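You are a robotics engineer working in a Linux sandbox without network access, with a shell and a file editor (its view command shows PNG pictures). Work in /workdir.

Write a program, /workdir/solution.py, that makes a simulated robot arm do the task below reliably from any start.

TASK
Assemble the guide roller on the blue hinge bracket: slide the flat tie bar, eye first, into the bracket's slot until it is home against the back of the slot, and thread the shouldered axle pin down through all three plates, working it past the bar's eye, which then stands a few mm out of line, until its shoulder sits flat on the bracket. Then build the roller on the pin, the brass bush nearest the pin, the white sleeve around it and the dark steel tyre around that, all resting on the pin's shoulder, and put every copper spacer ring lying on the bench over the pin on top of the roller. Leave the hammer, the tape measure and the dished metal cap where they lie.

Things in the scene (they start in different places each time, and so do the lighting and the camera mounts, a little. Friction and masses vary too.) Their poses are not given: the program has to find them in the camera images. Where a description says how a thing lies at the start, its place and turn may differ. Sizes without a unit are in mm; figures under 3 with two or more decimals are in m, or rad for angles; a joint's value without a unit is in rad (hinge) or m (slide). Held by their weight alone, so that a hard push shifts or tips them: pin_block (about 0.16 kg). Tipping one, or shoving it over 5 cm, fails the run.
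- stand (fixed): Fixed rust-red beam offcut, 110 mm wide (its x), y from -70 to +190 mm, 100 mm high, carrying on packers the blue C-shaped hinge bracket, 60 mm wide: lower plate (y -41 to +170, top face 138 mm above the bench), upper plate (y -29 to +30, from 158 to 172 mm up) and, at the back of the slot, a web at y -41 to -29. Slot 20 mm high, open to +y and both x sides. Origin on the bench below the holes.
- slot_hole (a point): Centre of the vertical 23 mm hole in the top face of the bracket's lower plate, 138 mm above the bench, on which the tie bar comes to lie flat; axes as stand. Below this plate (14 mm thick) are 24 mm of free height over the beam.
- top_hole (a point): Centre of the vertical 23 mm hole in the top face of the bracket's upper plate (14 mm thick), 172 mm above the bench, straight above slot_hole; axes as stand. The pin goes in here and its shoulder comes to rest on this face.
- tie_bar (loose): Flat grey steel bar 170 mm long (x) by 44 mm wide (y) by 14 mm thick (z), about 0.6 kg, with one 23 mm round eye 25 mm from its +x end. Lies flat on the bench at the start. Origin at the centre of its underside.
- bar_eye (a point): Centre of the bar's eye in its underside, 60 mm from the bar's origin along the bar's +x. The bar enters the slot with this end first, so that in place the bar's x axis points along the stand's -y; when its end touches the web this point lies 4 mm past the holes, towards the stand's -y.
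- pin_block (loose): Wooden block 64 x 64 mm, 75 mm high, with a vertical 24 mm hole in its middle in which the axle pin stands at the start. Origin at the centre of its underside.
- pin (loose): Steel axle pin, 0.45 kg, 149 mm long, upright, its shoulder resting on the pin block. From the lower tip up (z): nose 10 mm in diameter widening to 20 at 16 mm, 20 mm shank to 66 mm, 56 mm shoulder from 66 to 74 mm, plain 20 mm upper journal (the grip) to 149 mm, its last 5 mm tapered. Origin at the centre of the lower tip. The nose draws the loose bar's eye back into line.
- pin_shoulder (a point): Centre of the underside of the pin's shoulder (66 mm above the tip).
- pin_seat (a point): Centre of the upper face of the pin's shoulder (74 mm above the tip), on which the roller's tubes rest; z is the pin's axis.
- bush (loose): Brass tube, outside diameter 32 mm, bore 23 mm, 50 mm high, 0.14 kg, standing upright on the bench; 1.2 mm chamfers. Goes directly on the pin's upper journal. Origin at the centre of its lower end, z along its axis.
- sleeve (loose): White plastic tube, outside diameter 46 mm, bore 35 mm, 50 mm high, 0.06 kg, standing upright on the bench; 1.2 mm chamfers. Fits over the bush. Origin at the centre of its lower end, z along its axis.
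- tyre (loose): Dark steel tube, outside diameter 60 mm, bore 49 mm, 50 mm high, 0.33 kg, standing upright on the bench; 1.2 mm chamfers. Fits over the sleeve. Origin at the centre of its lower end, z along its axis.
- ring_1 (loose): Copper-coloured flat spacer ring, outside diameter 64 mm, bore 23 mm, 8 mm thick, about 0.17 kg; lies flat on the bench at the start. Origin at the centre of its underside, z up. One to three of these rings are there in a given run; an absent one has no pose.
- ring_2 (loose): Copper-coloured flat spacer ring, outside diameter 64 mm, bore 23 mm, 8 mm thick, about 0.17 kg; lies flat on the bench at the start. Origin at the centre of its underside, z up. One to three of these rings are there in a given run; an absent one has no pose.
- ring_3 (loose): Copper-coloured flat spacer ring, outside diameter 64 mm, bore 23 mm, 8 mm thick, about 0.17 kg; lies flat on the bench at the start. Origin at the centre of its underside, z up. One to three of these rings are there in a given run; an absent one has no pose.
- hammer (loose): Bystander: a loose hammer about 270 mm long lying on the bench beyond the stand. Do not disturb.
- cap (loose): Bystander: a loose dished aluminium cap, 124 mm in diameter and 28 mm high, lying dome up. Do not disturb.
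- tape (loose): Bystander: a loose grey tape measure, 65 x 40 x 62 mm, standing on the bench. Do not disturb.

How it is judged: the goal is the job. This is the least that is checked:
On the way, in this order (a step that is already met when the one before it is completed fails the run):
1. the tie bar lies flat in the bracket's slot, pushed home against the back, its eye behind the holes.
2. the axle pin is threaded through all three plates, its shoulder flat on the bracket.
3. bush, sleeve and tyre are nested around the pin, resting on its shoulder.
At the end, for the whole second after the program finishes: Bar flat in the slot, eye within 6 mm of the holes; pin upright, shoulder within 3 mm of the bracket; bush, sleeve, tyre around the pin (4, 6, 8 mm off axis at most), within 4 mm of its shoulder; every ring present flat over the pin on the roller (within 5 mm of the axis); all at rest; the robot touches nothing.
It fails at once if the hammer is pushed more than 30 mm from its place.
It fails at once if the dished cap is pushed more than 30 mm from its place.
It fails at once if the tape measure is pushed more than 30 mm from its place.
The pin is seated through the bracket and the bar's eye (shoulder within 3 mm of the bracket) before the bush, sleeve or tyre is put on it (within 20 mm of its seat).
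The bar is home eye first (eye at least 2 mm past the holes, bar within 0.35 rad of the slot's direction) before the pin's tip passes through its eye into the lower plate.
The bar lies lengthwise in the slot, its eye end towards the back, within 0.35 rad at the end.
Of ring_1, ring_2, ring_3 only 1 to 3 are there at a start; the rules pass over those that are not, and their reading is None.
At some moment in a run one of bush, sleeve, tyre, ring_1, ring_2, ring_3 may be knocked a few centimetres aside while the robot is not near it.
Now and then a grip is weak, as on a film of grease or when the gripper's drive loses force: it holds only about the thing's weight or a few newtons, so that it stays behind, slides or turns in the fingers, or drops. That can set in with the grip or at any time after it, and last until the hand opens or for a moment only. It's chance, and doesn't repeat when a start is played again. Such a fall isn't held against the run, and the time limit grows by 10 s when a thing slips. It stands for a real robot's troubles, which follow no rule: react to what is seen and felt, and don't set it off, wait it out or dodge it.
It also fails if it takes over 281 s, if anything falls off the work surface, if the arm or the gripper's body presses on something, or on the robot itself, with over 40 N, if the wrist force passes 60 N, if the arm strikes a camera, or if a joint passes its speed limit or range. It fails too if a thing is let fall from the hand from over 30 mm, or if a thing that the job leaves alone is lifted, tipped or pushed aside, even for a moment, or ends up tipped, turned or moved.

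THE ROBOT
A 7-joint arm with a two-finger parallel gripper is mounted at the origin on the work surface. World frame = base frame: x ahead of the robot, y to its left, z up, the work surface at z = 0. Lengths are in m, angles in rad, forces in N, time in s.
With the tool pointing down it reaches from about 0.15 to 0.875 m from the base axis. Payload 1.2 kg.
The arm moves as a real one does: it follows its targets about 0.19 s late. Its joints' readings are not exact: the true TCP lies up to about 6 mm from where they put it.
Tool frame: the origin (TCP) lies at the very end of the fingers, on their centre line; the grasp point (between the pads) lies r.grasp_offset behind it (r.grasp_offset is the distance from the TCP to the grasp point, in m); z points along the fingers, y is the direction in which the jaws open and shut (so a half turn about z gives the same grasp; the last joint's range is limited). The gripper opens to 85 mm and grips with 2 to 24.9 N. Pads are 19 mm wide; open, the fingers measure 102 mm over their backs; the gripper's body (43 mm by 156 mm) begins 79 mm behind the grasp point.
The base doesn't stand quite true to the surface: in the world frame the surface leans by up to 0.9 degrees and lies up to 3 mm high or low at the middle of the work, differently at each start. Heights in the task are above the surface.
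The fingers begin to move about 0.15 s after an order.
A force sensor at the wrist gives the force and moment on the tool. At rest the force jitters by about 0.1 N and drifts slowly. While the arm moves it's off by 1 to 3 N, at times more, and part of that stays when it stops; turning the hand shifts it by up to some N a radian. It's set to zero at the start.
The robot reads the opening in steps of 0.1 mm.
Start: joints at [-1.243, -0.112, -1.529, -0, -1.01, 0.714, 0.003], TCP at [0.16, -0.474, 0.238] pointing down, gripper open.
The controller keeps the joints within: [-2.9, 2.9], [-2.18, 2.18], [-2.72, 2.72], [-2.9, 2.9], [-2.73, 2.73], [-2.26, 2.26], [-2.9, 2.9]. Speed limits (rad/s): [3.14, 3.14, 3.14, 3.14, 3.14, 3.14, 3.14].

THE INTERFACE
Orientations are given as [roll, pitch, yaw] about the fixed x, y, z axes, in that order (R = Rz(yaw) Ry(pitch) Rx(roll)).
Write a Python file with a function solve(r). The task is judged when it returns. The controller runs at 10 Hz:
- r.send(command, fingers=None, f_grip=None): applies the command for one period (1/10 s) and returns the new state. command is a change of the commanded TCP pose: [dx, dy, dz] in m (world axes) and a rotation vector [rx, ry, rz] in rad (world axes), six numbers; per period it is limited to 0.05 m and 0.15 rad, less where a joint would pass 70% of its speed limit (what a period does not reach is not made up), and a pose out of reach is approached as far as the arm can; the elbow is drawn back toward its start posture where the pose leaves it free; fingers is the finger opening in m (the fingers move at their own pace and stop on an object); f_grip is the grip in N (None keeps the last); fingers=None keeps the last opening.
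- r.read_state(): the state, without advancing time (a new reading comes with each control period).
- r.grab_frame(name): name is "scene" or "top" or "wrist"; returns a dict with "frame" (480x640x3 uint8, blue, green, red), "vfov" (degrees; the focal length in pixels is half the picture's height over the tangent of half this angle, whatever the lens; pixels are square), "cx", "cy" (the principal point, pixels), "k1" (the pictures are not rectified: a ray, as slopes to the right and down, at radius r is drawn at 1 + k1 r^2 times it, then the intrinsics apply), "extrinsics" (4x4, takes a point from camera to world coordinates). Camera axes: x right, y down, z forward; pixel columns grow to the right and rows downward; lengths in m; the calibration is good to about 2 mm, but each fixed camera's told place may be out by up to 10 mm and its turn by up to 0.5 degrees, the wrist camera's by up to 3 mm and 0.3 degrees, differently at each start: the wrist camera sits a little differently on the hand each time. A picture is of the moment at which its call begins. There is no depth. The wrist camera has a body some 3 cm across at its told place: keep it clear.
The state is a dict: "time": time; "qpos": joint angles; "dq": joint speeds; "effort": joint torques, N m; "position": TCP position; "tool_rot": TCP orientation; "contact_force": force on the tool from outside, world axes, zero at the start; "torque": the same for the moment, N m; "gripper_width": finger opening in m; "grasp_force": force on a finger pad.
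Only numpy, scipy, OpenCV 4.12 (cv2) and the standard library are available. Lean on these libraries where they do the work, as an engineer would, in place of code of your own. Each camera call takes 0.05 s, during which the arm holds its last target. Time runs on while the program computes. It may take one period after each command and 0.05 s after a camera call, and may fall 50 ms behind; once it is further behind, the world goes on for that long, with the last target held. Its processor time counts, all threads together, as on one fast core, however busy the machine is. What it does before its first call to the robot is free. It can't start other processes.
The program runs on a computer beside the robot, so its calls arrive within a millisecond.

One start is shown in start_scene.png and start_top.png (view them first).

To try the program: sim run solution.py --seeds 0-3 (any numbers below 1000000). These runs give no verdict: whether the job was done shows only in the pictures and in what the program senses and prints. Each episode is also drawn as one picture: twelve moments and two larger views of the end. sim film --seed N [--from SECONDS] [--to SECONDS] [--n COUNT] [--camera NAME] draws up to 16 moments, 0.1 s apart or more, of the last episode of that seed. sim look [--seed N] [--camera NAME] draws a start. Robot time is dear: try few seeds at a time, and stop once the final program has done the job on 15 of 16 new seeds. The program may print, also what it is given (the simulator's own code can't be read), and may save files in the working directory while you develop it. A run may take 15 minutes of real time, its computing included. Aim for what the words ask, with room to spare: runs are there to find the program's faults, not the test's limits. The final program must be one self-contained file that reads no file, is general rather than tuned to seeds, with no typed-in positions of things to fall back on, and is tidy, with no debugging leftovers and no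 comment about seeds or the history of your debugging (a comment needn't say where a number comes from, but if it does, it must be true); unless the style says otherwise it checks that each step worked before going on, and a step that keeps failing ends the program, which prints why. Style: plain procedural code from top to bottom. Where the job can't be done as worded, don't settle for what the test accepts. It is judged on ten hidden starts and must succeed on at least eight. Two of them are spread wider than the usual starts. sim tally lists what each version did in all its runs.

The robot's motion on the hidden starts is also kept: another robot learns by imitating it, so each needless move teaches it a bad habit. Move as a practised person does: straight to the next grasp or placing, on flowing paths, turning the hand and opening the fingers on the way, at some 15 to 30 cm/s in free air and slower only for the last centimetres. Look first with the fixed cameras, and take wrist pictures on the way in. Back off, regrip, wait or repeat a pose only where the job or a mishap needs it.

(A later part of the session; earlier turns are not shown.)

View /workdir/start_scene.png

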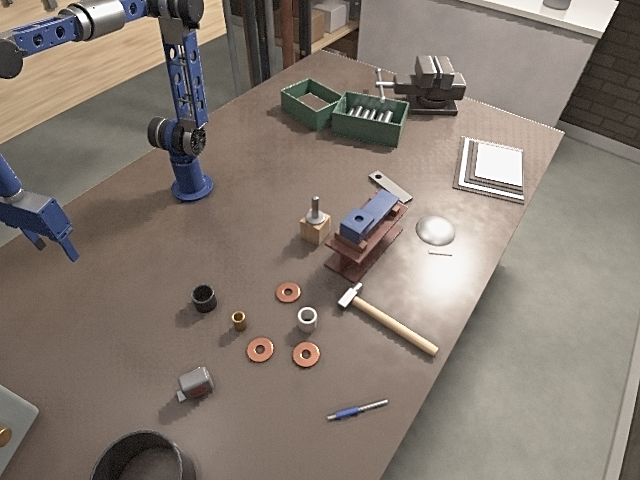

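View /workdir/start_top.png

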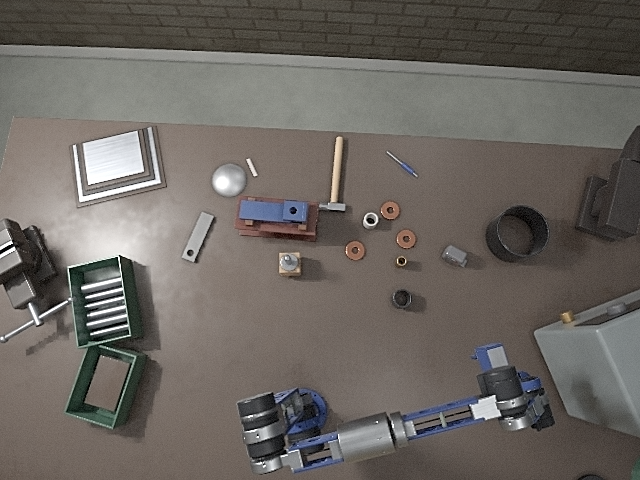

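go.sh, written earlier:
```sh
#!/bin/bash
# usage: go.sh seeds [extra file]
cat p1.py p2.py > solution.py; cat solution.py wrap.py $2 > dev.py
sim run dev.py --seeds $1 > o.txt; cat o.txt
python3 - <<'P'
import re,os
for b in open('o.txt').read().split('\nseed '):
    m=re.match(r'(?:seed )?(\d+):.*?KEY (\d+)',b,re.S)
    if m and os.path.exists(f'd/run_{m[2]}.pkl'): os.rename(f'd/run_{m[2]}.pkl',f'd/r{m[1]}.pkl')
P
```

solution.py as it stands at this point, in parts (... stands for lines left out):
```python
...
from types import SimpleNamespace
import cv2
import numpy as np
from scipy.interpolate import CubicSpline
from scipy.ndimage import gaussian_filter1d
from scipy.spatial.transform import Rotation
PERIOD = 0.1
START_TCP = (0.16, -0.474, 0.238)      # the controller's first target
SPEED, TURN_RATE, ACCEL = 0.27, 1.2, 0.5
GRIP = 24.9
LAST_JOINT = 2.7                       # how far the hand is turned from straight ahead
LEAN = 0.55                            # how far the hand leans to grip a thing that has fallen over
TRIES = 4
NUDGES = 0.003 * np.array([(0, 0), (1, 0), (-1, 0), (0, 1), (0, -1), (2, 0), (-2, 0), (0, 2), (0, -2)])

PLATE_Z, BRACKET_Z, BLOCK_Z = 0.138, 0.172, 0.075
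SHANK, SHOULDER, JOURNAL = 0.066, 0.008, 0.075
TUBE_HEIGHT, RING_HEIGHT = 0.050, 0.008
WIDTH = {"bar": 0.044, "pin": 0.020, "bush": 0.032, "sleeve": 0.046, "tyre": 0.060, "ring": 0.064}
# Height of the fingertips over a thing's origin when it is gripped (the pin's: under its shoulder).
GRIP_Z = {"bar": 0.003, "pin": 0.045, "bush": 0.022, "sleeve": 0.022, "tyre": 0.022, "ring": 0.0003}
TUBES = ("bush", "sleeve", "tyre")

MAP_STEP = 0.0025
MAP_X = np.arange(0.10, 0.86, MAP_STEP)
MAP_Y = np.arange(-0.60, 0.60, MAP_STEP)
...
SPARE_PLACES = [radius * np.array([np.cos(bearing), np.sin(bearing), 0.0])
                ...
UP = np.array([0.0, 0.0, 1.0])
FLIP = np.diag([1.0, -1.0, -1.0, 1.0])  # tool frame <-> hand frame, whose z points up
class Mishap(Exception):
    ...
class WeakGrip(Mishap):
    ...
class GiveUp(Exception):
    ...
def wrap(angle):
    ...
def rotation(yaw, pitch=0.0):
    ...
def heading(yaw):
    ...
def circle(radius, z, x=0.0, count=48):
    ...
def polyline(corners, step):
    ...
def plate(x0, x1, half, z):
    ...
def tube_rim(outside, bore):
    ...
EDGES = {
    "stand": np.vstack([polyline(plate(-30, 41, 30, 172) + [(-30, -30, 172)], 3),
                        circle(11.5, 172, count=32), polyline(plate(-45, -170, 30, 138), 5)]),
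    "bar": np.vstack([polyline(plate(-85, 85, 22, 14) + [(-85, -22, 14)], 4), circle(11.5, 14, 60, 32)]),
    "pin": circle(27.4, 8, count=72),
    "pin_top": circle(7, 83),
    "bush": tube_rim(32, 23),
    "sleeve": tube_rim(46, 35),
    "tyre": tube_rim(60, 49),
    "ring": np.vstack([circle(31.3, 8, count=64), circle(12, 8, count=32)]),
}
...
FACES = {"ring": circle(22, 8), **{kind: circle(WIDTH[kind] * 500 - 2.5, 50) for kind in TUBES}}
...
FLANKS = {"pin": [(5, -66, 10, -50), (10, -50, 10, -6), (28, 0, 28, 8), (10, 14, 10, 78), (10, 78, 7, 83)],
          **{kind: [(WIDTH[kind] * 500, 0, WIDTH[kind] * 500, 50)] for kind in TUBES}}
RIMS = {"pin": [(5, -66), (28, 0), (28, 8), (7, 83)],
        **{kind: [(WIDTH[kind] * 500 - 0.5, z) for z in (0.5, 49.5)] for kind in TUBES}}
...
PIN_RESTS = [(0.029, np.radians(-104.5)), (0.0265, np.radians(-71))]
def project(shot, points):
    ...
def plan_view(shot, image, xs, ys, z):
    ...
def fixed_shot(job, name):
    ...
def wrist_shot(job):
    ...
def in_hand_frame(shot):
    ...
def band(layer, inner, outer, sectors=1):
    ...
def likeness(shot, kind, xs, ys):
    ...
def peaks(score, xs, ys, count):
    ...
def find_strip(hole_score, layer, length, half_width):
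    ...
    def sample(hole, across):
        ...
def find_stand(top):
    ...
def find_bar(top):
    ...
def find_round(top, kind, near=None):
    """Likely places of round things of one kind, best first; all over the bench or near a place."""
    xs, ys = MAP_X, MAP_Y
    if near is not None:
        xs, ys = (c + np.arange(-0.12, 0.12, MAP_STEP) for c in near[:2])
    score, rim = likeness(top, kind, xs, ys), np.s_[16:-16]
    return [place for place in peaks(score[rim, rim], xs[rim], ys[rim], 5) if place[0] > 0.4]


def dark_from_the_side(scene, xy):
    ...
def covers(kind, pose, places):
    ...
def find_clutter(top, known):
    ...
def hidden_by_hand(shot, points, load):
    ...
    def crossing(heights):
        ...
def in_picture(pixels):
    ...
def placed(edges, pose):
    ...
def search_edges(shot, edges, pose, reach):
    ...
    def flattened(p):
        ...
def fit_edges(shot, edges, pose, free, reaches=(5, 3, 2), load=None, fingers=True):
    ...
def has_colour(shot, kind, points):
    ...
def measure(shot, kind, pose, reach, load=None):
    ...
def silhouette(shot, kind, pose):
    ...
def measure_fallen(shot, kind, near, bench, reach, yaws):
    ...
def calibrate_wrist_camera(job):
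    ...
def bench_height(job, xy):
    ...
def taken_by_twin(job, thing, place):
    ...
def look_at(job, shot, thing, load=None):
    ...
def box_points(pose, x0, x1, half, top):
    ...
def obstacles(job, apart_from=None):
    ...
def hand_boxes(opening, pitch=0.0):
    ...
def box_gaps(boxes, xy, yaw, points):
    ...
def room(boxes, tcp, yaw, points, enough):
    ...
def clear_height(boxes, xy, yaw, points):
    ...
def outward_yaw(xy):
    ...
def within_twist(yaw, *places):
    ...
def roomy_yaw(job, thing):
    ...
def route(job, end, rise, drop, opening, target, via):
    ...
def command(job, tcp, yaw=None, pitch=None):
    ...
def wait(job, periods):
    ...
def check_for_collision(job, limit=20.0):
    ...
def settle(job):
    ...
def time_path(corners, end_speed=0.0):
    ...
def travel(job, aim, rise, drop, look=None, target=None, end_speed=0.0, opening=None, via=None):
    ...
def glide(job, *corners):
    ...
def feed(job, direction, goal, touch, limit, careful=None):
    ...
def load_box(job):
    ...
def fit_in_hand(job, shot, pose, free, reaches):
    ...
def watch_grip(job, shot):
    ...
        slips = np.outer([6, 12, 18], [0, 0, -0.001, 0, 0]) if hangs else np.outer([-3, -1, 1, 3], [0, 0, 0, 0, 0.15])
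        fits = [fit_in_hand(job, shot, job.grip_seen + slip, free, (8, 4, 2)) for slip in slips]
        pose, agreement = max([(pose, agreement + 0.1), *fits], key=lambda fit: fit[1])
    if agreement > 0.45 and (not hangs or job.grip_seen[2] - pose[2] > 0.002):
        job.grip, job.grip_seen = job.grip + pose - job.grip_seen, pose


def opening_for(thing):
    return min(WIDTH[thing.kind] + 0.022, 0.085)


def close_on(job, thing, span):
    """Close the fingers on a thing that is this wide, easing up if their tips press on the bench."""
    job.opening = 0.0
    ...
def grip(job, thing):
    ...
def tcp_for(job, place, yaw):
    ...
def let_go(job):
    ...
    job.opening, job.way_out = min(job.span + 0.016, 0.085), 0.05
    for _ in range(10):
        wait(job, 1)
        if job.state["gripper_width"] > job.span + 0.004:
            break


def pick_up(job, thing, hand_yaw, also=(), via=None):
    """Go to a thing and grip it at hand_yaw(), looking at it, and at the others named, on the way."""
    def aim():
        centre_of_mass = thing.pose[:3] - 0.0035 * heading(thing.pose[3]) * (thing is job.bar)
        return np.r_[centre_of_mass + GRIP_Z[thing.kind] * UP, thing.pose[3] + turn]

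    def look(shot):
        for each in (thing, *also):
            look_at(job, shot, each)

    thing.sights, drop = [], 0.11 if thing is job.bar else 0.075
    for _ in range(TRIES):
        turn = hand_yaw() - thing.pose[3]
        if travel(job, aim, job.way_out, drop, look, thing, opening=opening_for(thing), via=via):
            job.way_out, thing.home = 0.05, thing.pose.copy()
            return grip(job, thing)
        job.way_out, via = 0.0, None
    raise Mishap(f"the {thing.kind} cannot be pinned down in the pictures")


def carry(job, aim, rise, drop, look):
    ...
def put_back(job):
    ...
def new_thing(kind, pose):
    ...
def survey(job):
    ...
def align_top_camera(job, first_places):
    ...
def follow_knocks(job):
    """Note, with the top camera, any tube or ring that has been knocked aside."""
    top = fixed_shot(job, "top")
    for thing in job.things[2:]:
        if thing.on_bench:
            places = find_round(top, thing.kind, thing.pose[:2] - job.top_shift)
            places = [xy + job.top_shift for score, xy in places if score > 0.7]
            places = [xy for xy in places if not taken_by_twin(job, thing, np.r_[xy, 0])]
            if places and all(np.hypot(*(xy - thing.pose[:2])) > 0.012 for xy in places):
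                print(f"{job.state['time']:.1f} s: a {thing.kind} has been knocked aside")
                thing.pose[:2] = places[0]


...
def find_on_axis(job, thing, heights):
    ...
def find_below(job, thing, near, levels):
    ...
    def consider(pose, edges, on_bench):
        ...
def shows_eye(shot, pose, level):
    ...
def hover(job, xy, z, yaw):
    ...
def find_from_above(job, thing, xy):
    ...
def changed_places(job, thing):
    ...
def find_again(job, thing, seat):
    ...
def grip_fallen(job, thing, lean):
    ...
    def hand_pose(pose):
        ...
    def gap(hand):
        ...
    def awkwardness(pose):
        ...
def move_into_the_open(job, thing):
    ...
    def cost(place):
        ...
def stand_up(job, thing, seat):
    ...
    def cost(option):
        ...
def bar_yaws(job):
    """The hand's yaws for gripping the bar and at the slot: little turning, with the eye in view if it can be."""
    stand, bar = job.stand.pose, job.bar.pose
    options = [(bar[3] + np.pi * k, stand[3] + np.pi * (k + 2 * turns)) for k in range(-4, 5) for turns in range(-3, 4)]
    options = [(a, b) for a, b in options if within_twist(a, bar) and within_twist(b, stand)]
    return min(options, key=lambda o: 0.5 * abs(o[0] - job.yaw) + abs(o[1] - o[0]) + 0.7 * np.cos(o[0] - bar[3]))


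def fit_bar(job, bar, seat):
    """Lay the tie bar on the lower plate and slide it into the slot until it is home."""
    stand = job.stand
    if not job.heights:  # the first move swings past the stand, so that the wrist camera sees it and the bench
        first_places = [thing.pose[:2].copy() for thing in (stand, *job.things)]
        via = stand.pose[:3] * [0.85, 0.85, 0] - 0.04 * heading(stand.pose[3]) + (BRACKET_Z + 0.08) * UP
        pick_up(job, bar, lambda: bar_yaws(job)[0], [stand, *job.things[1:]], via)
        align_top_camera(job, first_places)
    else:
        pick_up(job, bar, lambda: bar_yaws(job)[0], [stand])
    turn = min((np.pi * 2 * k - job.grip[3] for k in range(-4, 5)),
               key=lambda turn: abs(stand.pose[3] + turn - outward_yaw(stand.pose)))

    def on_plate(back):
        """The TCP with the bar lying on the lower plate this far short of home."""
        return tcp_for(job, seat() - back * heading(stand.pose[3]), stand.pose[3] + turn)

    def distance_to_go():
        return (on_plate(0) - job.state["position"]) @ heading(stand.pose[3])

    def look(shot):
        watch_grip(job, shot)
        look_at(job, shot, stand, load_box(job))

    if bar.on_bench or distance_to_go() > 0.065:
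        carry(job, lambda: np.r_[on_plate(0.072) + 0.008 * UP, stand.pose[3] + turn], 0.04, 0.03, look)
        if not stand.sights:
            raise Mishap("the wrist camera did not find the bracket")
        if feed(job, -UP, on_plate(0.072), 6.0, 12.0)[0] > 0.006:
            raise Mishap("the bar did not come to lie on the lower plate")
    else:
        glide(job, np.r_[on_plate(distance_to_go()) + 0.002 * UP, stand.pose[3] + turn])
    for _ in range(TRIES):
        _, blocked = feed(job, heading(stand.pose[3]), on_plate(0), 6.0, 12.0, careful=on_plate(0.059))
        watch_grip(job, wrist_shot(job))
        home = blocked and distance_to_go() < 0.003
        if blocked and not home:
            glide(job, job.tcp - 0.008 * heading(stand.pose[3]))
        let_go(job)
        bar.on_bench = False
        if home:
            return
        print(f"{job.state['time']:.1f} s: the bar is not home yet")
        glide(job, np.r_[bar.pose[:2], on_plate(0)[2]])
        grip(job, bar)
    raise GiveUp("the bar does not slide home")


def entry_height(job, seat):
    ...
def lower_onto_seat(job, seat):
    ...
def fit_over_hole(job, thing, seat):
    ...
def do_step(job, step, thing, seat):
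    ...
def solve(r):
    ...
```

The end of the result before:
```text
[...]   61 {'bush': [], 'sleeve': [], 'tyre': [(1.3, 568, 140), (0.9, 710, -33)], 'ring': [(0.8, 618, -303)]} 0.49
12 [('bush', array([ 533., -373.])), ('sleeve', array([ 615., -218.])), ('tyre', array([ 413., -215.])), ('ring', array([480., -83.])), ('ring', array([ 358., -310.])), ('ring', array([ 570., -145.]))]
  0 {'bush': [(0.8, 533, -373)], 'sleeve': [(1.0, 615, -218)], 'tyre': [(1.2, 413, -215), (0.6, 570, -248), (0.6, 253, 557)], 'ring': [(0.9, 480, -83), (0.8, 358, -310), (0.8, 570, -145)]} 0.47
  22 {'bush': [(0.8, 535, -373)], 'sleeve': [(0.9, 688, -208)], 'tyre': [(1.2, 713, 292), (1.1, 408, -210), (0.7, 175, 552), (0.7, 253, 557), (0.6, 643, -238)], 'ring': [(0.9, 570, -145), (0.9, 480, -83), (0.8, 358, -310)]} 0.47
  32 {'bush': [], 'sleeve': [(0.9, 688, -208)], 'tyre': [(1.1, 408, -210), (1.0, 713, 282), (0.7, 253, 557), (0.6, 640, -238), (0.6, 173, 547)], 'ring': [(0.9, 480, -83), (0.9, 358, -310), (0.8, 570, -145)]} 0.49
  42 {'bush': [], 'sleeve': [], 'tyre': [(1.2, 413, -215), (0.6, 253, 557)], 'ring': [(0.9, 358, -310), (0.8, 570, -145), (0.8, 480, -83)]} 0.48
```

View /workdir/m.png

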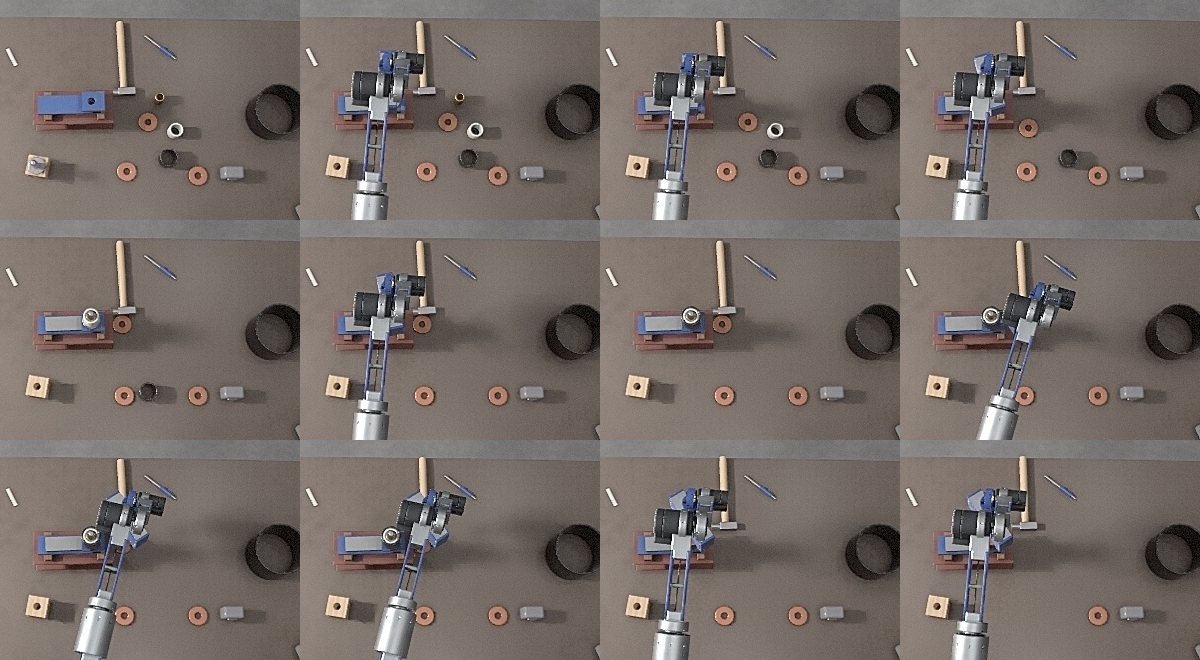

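```bash
cd /workdir && head -20 t_survey.py; cat > t_mc.py <<'E'
import pickle
from solution import *
rng=np.random.default_rng(0)
res={k:[] for k in (*TUBES,'ring')};nom={k:[] for k in (*TUBES,'ring','pin','bar')};sc={k:[] for k in res};dk=[]
def best(job,thing):
    tcp,boxes=thing.pose[:3]+GRIP_Z[thing.kind]*UP,hand_boxes(opening_for(thing));P=obstacles(job,thing);P=P[np.hypot(*(P[:,:2]-tcp[:2]).T)<.14]
    if thing.kind=='bar': return room(boxes,tcp,thing.pose[3],P,.018)
    return max(room(boxes,tcp,y,P,.018) for y in np.radians(np.arange(0,360,8)))
for sd in range(24):
    F=pickle.load(open(f'd/s{sd}.pkl','rb'))
    if isinstance(F,tuple): F=[x for x in F if isinstance(x,dict) and 'top' in x][0]
    job=SimpleNamespace(r=SimpleNamespace(grab_frame=lambda n:F[n]),top_shift=np.zeros(2),held=None);survey(job)
    T=job.things[:];scene=fixed_shot(job,'scene')
    for i,t in enumerate(T):
        job.things=T[i:];nom[t.kind].append(best(job,t))
        if i<2: continue
        sc[t.kind].append(max(v for v,xy in find_round(job.first_top,t.kind,t.pose) if np.hypot(*(xy-t.pose[:2]))<.012))
        if t.kind=='tyre': dk.append(dark_from_the_side(scene,t.pose[:2]))
        p0=t.pose.copy();P=obstacles(job,t)
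        for _ in range(16):
            d=heading(rng.uniform(0,7));L=rng.uniform(.04,.075);t.pose=p0.copy()
            for s in np.arange(0,L,.003):
                if np.hypot(*(P[:,:2]-(p0[:2]+s*d[:2])).T).min()<WIDTH[t.kind]/2: break
                t.pose[:2]=p0[:2]+s*d[:2]
            res[t.kind].append(best(job,t))
        t.pose=p0
for k,v in nom.items(): print('start',k,np.round(np.sort(v)[:5]*1e3,1))
for k,v in res.items(): v=np.array(v);print('knock',k,[(x,round((v<x/1e3).mean(),3)) for x in (-3,0,3,6)],'score',np.round(np.sort(sc[k])[:4],2))
print(np.round(np.sort(dk),2))
E
python3 t_mc.py
```

```text
import sys,time,pickle,numpy as np,cv2
from solution import *
import glob,re
np.set_printoptions(precision=1,suppress=True,linewidth=200)
tiles=[]
for sd in sorted(int(re.findall(r'\d+',p)[0]) for p in glob.glob('d/s*.pkl')):
    s,fr=pickle.load(open(f'd/s{sd}.pkl','rb'))
    r=SimpleNamespace(read_state=lambda:s,grab_frame=lambda n:fr[n])
    job=SimpleNamespace(r=r,camera_shift=np.zeros(3));t=time.process_time()
    calibrate_wrist_camera(job);survey(job);t=time.process_time()-t
    top=fixed_shot(job,'top');sc=fixed_shot(job,'scene')
    print(sd,job.camera_shift*1000,'%.2f'%t,[round(a,2) for a,_ in find_round(top,'ring')],[(round(a,2),round(float(dark_from_the_side(sc,b)),2)) for a,b in find_round(top,'tyre')][:4])
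    im=fr['top']['frame'].copy()
    for q in project(top,np.c_[job.clutter,np.full(len(job.clutter),.045)]).astype(int): cv2.circle(im,tuple(q),0,(255,0,255))
    for th in job.things+[job.stand]: cv2.putText(im,th.kind[:2],tuple(project(top,th.pose[:3]).astype(int)+[8,0]),0,.4,(0,255,0))
    tiles.append(im[110:370,130:510])
tiles=tiles[-24:]
cv2.imwrite('m.png',np.vstack([np.hstack(tiles[i*4:i*4+4]) for i in range(6)]))
start bush [18. 18. 18. 18. 18.]
start sleeve [18. 18. 18. 18. 18.]
start tyre [18. 18. 18. 18. 18.]
start ring [12.9 18.  18.  18.  18. ]
start pin [18. 18. 18. 18. 18.]
start bar [-7.4 -2.5  9.3 18.  18. ]
knock bush [(-3, np.float64(0.003)), (0, np.float64(0.005)), (3, np.float64(0.049)), (6, np.float64(0.083))] score [0.69 0.81 0.84 0.88]
knock sleeve [(-3, np.float64(0.0)), (0, np.float64(0.0)), (3, np.float64(0.005)), (6, np.float64(0.005))] score [0.81 0.84 0.87 0.89]
knock tyre [(-3, np.float64(0.0)), (0, np.float64(0.0)), (3, np.float64(0.0)), (6, np.float64(0.0))] score [0.68 0.79 0.81 0.82]
knock ring [(-3, np.float64(0.005)), (0, np.float64(0.005)), (3, np.float64(0.005)), (6, np.float64(0.009))] score [0.74 0.77 0.78 0.79]
[0.34 0.53 0.57 0.57 0.6  0.66 0.68 0.69 0.69 0.74 0.84 0.84 0.85 0.87
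 0.88 0.89 0.9  0.92 0.93 0.96 0.98 0.98 1.   1.05]
```

```bash
cd /workdir && cat > t_bar.py <<'E'
import pickle
from solution import *
np.set_printoptions(precision=0,suppress=True)
ims=[]
for sd in range(24):
    s,F=pickle.load(open(f'd/s{sd}.pkl','rb'))
    job=SimpleNamespace(r=SimpleNamespace(grab_frame=lambda n:F[n]),top_shift=np.zeros(2),held=None);survey(job)
    t=job.bar;tcp,boxes=t.pose[:3]+GRIP_Z['bar']*UP,hand_boxes(opening_for(t));P=obstacles(job,t)
    for y in (0,np.pi):
        g=box_gaps(boxes,tcp[:2],t.pose[3]+y,P);g[P[:,2]<=tcp[2]+boxes[:,4:]-.006]=1
        if g.min()<.015:
            i,j=np.unravel_index(g.argmin(),g.shape);print(sd,round(y),'box',i,round(g.min()*1e3,1),P[j]*1e3,tcp*1e3)
            if not y:
                im=F['top']['frame'].copy()
                for q in project(job.first_top,np.c_[job.clutter,np.full(len(job.clutter),.045)]): cv2.circle(im,tuple(q.round().astype(int)),0,(0,0,255),-1)
                ims.append(cv2.resize(im[130:370,90:370],None,fx=2,fy=2))
cv2.imwrite('m.png',np.hstack(ims))
E
python3 t_bar.py
```

View /workdir/m.png

```text
10 0 box 1 9.3 [630. 360.  65.] [580. 318.   3.]
10 3 box 1 9.3 [630. 360.  65.] [580. 318.   3.]
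14 0 box 2 -2.5 [569. 286. 100.] [495. 299.   3.]
14 3 box 2 -2.5 [569. 286. 100.] [495. 299.   3.]
22 0 box 2 -7.4 [531. 298. 100.] [475. 343.   3.]
22 3 box 2 -7.4 [531. 298. 100.] [475. 343.   3.]
```

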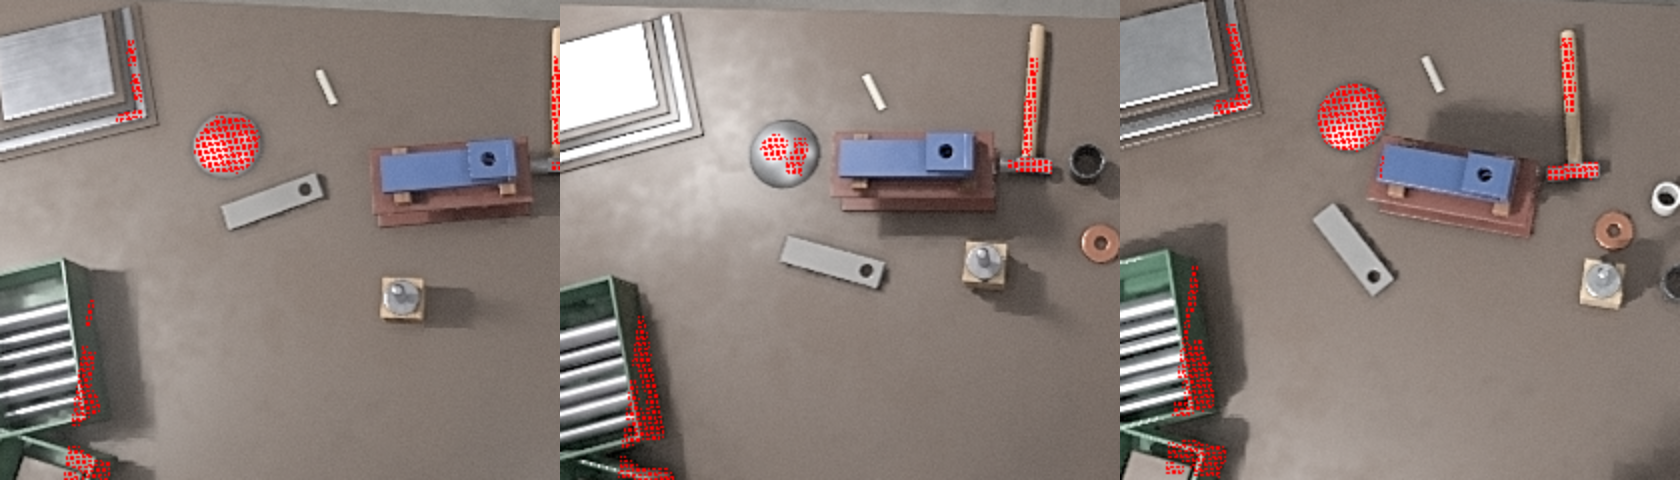

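```bash
cd /workdir && python3 - <<'E'
s=open('p2.py').read()
def rep(a,b):
    global s
    assert s.count(a)==1,a
    s=s.replace(a,b)
a=s.index('def pick_up'); b=s.index('def carry')
s=s[:a]+'''def pick_up(job, thing, hand_yaw, also=(), via=None, spot=(0.0, 0.0, 0.0)):
    """Go to a thing and grip it at hand_yaw(), looking at it, and at the others named, on the way.

    The hand comes down on a spot given in the thing's own axes; the fingers draw the thing to their middle.
    """
    def aim():
        return np.r_[placed(np.array([spot]), thing.pose)[0] + GRIP_Z[thing.kind] * UP, thing.pose[3] + turn]

    def look(shot):
        for each in (thing, *also):
            look_at(job, shot, each)

    thing.sights, drop = [], 0.11 if thing is job.bar else 0.075
    for _ in range(TRIES):
        turn = hand_yaw() - thing.pose[3]
        if travel(job, aim, job.way_out, drop, look, thing, opening=opening_for(thing, spot[1]), via=via):
            thing.pose[:3] += spot[1] * heading(thing.pose[3] + np.pi / 2)
            job.way_out, thing.home = 0.05, thing.pose.copy()
            return grip(job, thing)
        job.way_out, via = 0.0, None
    raise Mishap(f"the {thing.kind} cannot be pinned down in the pictures")


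'''+s[b:]
rep('''def opening_for(thing):
    return min(WIDTH[thing.kind] + 0.022, 0.085)''','''def opening_for(thing, off_centre=0.0):
    return min(WIDTH[thing.kind] + 0.022 + 2 * abs(off_centre), 0.085)''')
rep('''def fit_bar(job, bar, seat):
    """Lay the tie bar on the lower plate and slide it into the slot until it is home."""
    stand = job.stand
    if not job.heights:  # the first move swings past the stand, so that the wrist camera sees it and the bench
        first_places = [thing.pose[:2].copy() for thing in (stand, *job.things)]
        via = stand.pose[:3] * [0.85, 0.85, 0] - 0.04 * heading(stand.pose[3]) + (BRACKET_Z + 0.08) * UP
        pick_up(job, bar, lambda: bar_yaws(job)[0], [stand, *job.things[1:]], via)
        align_top_camera(job, first_places)
    else:
        pick_up(job, bar, lambda: bar_yaws(job)[0], [stand])
''','''def bar_spot(job):
    """The spot nearest the bar's centre of mass at which the hand has room to come down, or else the roomiest."""
    bar, yaw, points = job.bar, bar_yaws(job)[0], obstacles(job, job.bar)
    points = points[np.hypot(*(points[:, :2] - bar.pose[:2]).T) < 0.17]
    spots = [(BAR_CENTRE + along, across, 0.0) for along in (0, -0.004, 0.004, -0.03, 0.03, -0.06, 0.06)
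             for across in (0, -0.005, 0.005, -0.01, 0.01, -0.016, 0.016)]
    gaps = []
    for spot in spots:
        tcp = placed(np.array([spot]), bar.pose)[0] + GRIP_Z["bar"] * UP
        gaps.append(room(hand_boxes(opening_for(bar, spot[1])), tcp, yaw, points, 0.007))
        if gaps[-1] == 0.007 or not bar.on_bench:
            break
    return spots[np.argmax(gaps)]


def drag_bar_clear(job):
    """Slide the held bar over the bench to where it can be gripped in the middle, and let go."""
    boxes, points = np.vstack([hand_boxes(0.085), (0, 0, 0.085, 0.022, 0)]), obstacles(job)
    shifts = [length * heading(bearing) for length in (0.03, 0.06) for bearing in np.radians(np.arange(0, 360, 20))]
    glide(job, job.tcp + max(shifts, key=lambda shift: room(boxes, job.bar.pose[:3] + shift, job.yaw, points, 0.015)))
    wait(job, 2)
    let_go(job)


def pick_up_bar(job):
    """Grip the bar at its centre of mass, first dragging it clear if it lies too close to something."""
    stand, bar, spot = job.stand, job.bar, bar_spot(job)
    if not job.heights:  # the first move swings past the stand, so that the wrist camera sees it and the bench
        first_places = [thing.pose[:2].copy() for thing in (stand, *job.things)]
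        via = stand.pose[:3] * [0.85, 0.85, 0] - 0.04 * heading(stand.pose[3]) + (BRACKET_Z + 0.08) * UP
        pick_up(job, bar, lambda: bar_yaws(job)[0], [stand, *job.things[1:]], via, spot)
        align_top_camera(job, first_places)
    else:
        pick_up(job, bar, lambda: bar_yaws(job)[0], [stand], spot=spot)
    if abs(spot[0] - BAR_CENTRE) > 0.01:
        drag_bar_clear(job)
        pick_up(job, bar, lambda: bar_yaws(job)[0], [stand], spot=(BAR_CENTRE, 0.0, 0.0))


def fit_bar(job, bar, seat):
    """Lay the tie bar on the lower plate and slide it into the slot until it is home."""
    stand = job.stand
    pick_up_bar(job)
''')
rep('''            places = [xy + job.top_shift for score, xy in places if score > 0.7]
            places = [xy for xy in places if not taken_by_twin(job, thing, np.r_[xy, 0])]
            if places and all(np.hypot(*(xy - thing.pose[:2])) > 0.012 for xy in places):
                print(f"{job.state['time']:.1f} s: a {thing.kind} has been knocked aside")
                thing.pose[:2] = places[0]
''','''            places = [(score, xy + job.top_shift) for score, xy in places]
            if any(np.hypot(*(xy - thing.pose[:2])) < 0.012 for _, xy in places):
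                continue
            places = [xy for score, xy in places if score > 0.6 and not taken_by_twin(job, thing, np.r_[xy, 0])]
            if places and thing.kind == "tyre":  # shadows and the arm's joints look much like it from above
                scene = fixed_shot(job, "scene")
                darkness = [dark_from_the_side(scene, xy) for xy in places]
                places = [places[np.argmax(darkness)]] if max(darkness) > 0.25 else []
            if places:
                print(f"{job.state['time']:.1f} s: a {thing.kind} has been knocked aside")
                thing.pose[:2] = places[0]
''')
open('p2.py','w').write(s)
s=open('p1.py').read()
rep("np.arange(-0.12, 0.12, MAP_STEP)","np.arange(-0.135, 0.135, MAP_STEP)")
rep('''TUBE_HEIGHT, RING_HEIGHT = 0.050, 0.008
''','''TUBE_HEIGHT, RING_HEIGHT = 0.050, 0.008
BAR_CENTRE = -0.0035                   # the bar's centre of mass, along its x axis
''')
open('p1.py','w').write(s)
E
./go.sh 22; ./go.sh 14;  sim tally | tail -2; awk 'length>120{print FILENAME":"FNR": "length}' solution.py
```

```text
seed 22: ran (59.24 s, 0.89 s of it while the program computed)
  peaks (forces smoothed over 0.04 s; joint_speed as a share of its limit): {'wrist_N': 9.55, 'joint_speed': 0.41}
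  printed:
    Assembled, with 1 spacer ring(s).
    bar 1.5 | bar> -2.0 | pin -0.4 | bush -0.6 | sleeve -0.5 | tyre -1.6 | ring 0.7
    KEY 2272579 T 57.8167
seed 22 drawn, picture: /workdir/pics/film_62_22.png
1 run
seed 14: ran (67.5 s, 0.95 s of it while the program computed)
  peaks (forces smoothed over 0.04 s; joint_speed as a share of its limit): {'wrist_N': 9.46, 'joint_speed': 0.3}
  printed:
    Assembled, with 2 spacer ring(s).
    bar 0.2 | bar> -1.2 | pin 0.1 | bush -0.1 | sleeve -0.2 | tyre -0.1 | ring -1.1 | ring -1.1
    KEY 2439733 T 66.05
seed 14 drawn, picture: /workdir/pics/film_63_14.png
1 run
version 23, dev.py: 2 runs, on seeds 14,22; peak wrist force 10 N, highest fall 0 mm, largest shift of a thing to be left alone 4 mm
The program as it stands hasn't run.
```

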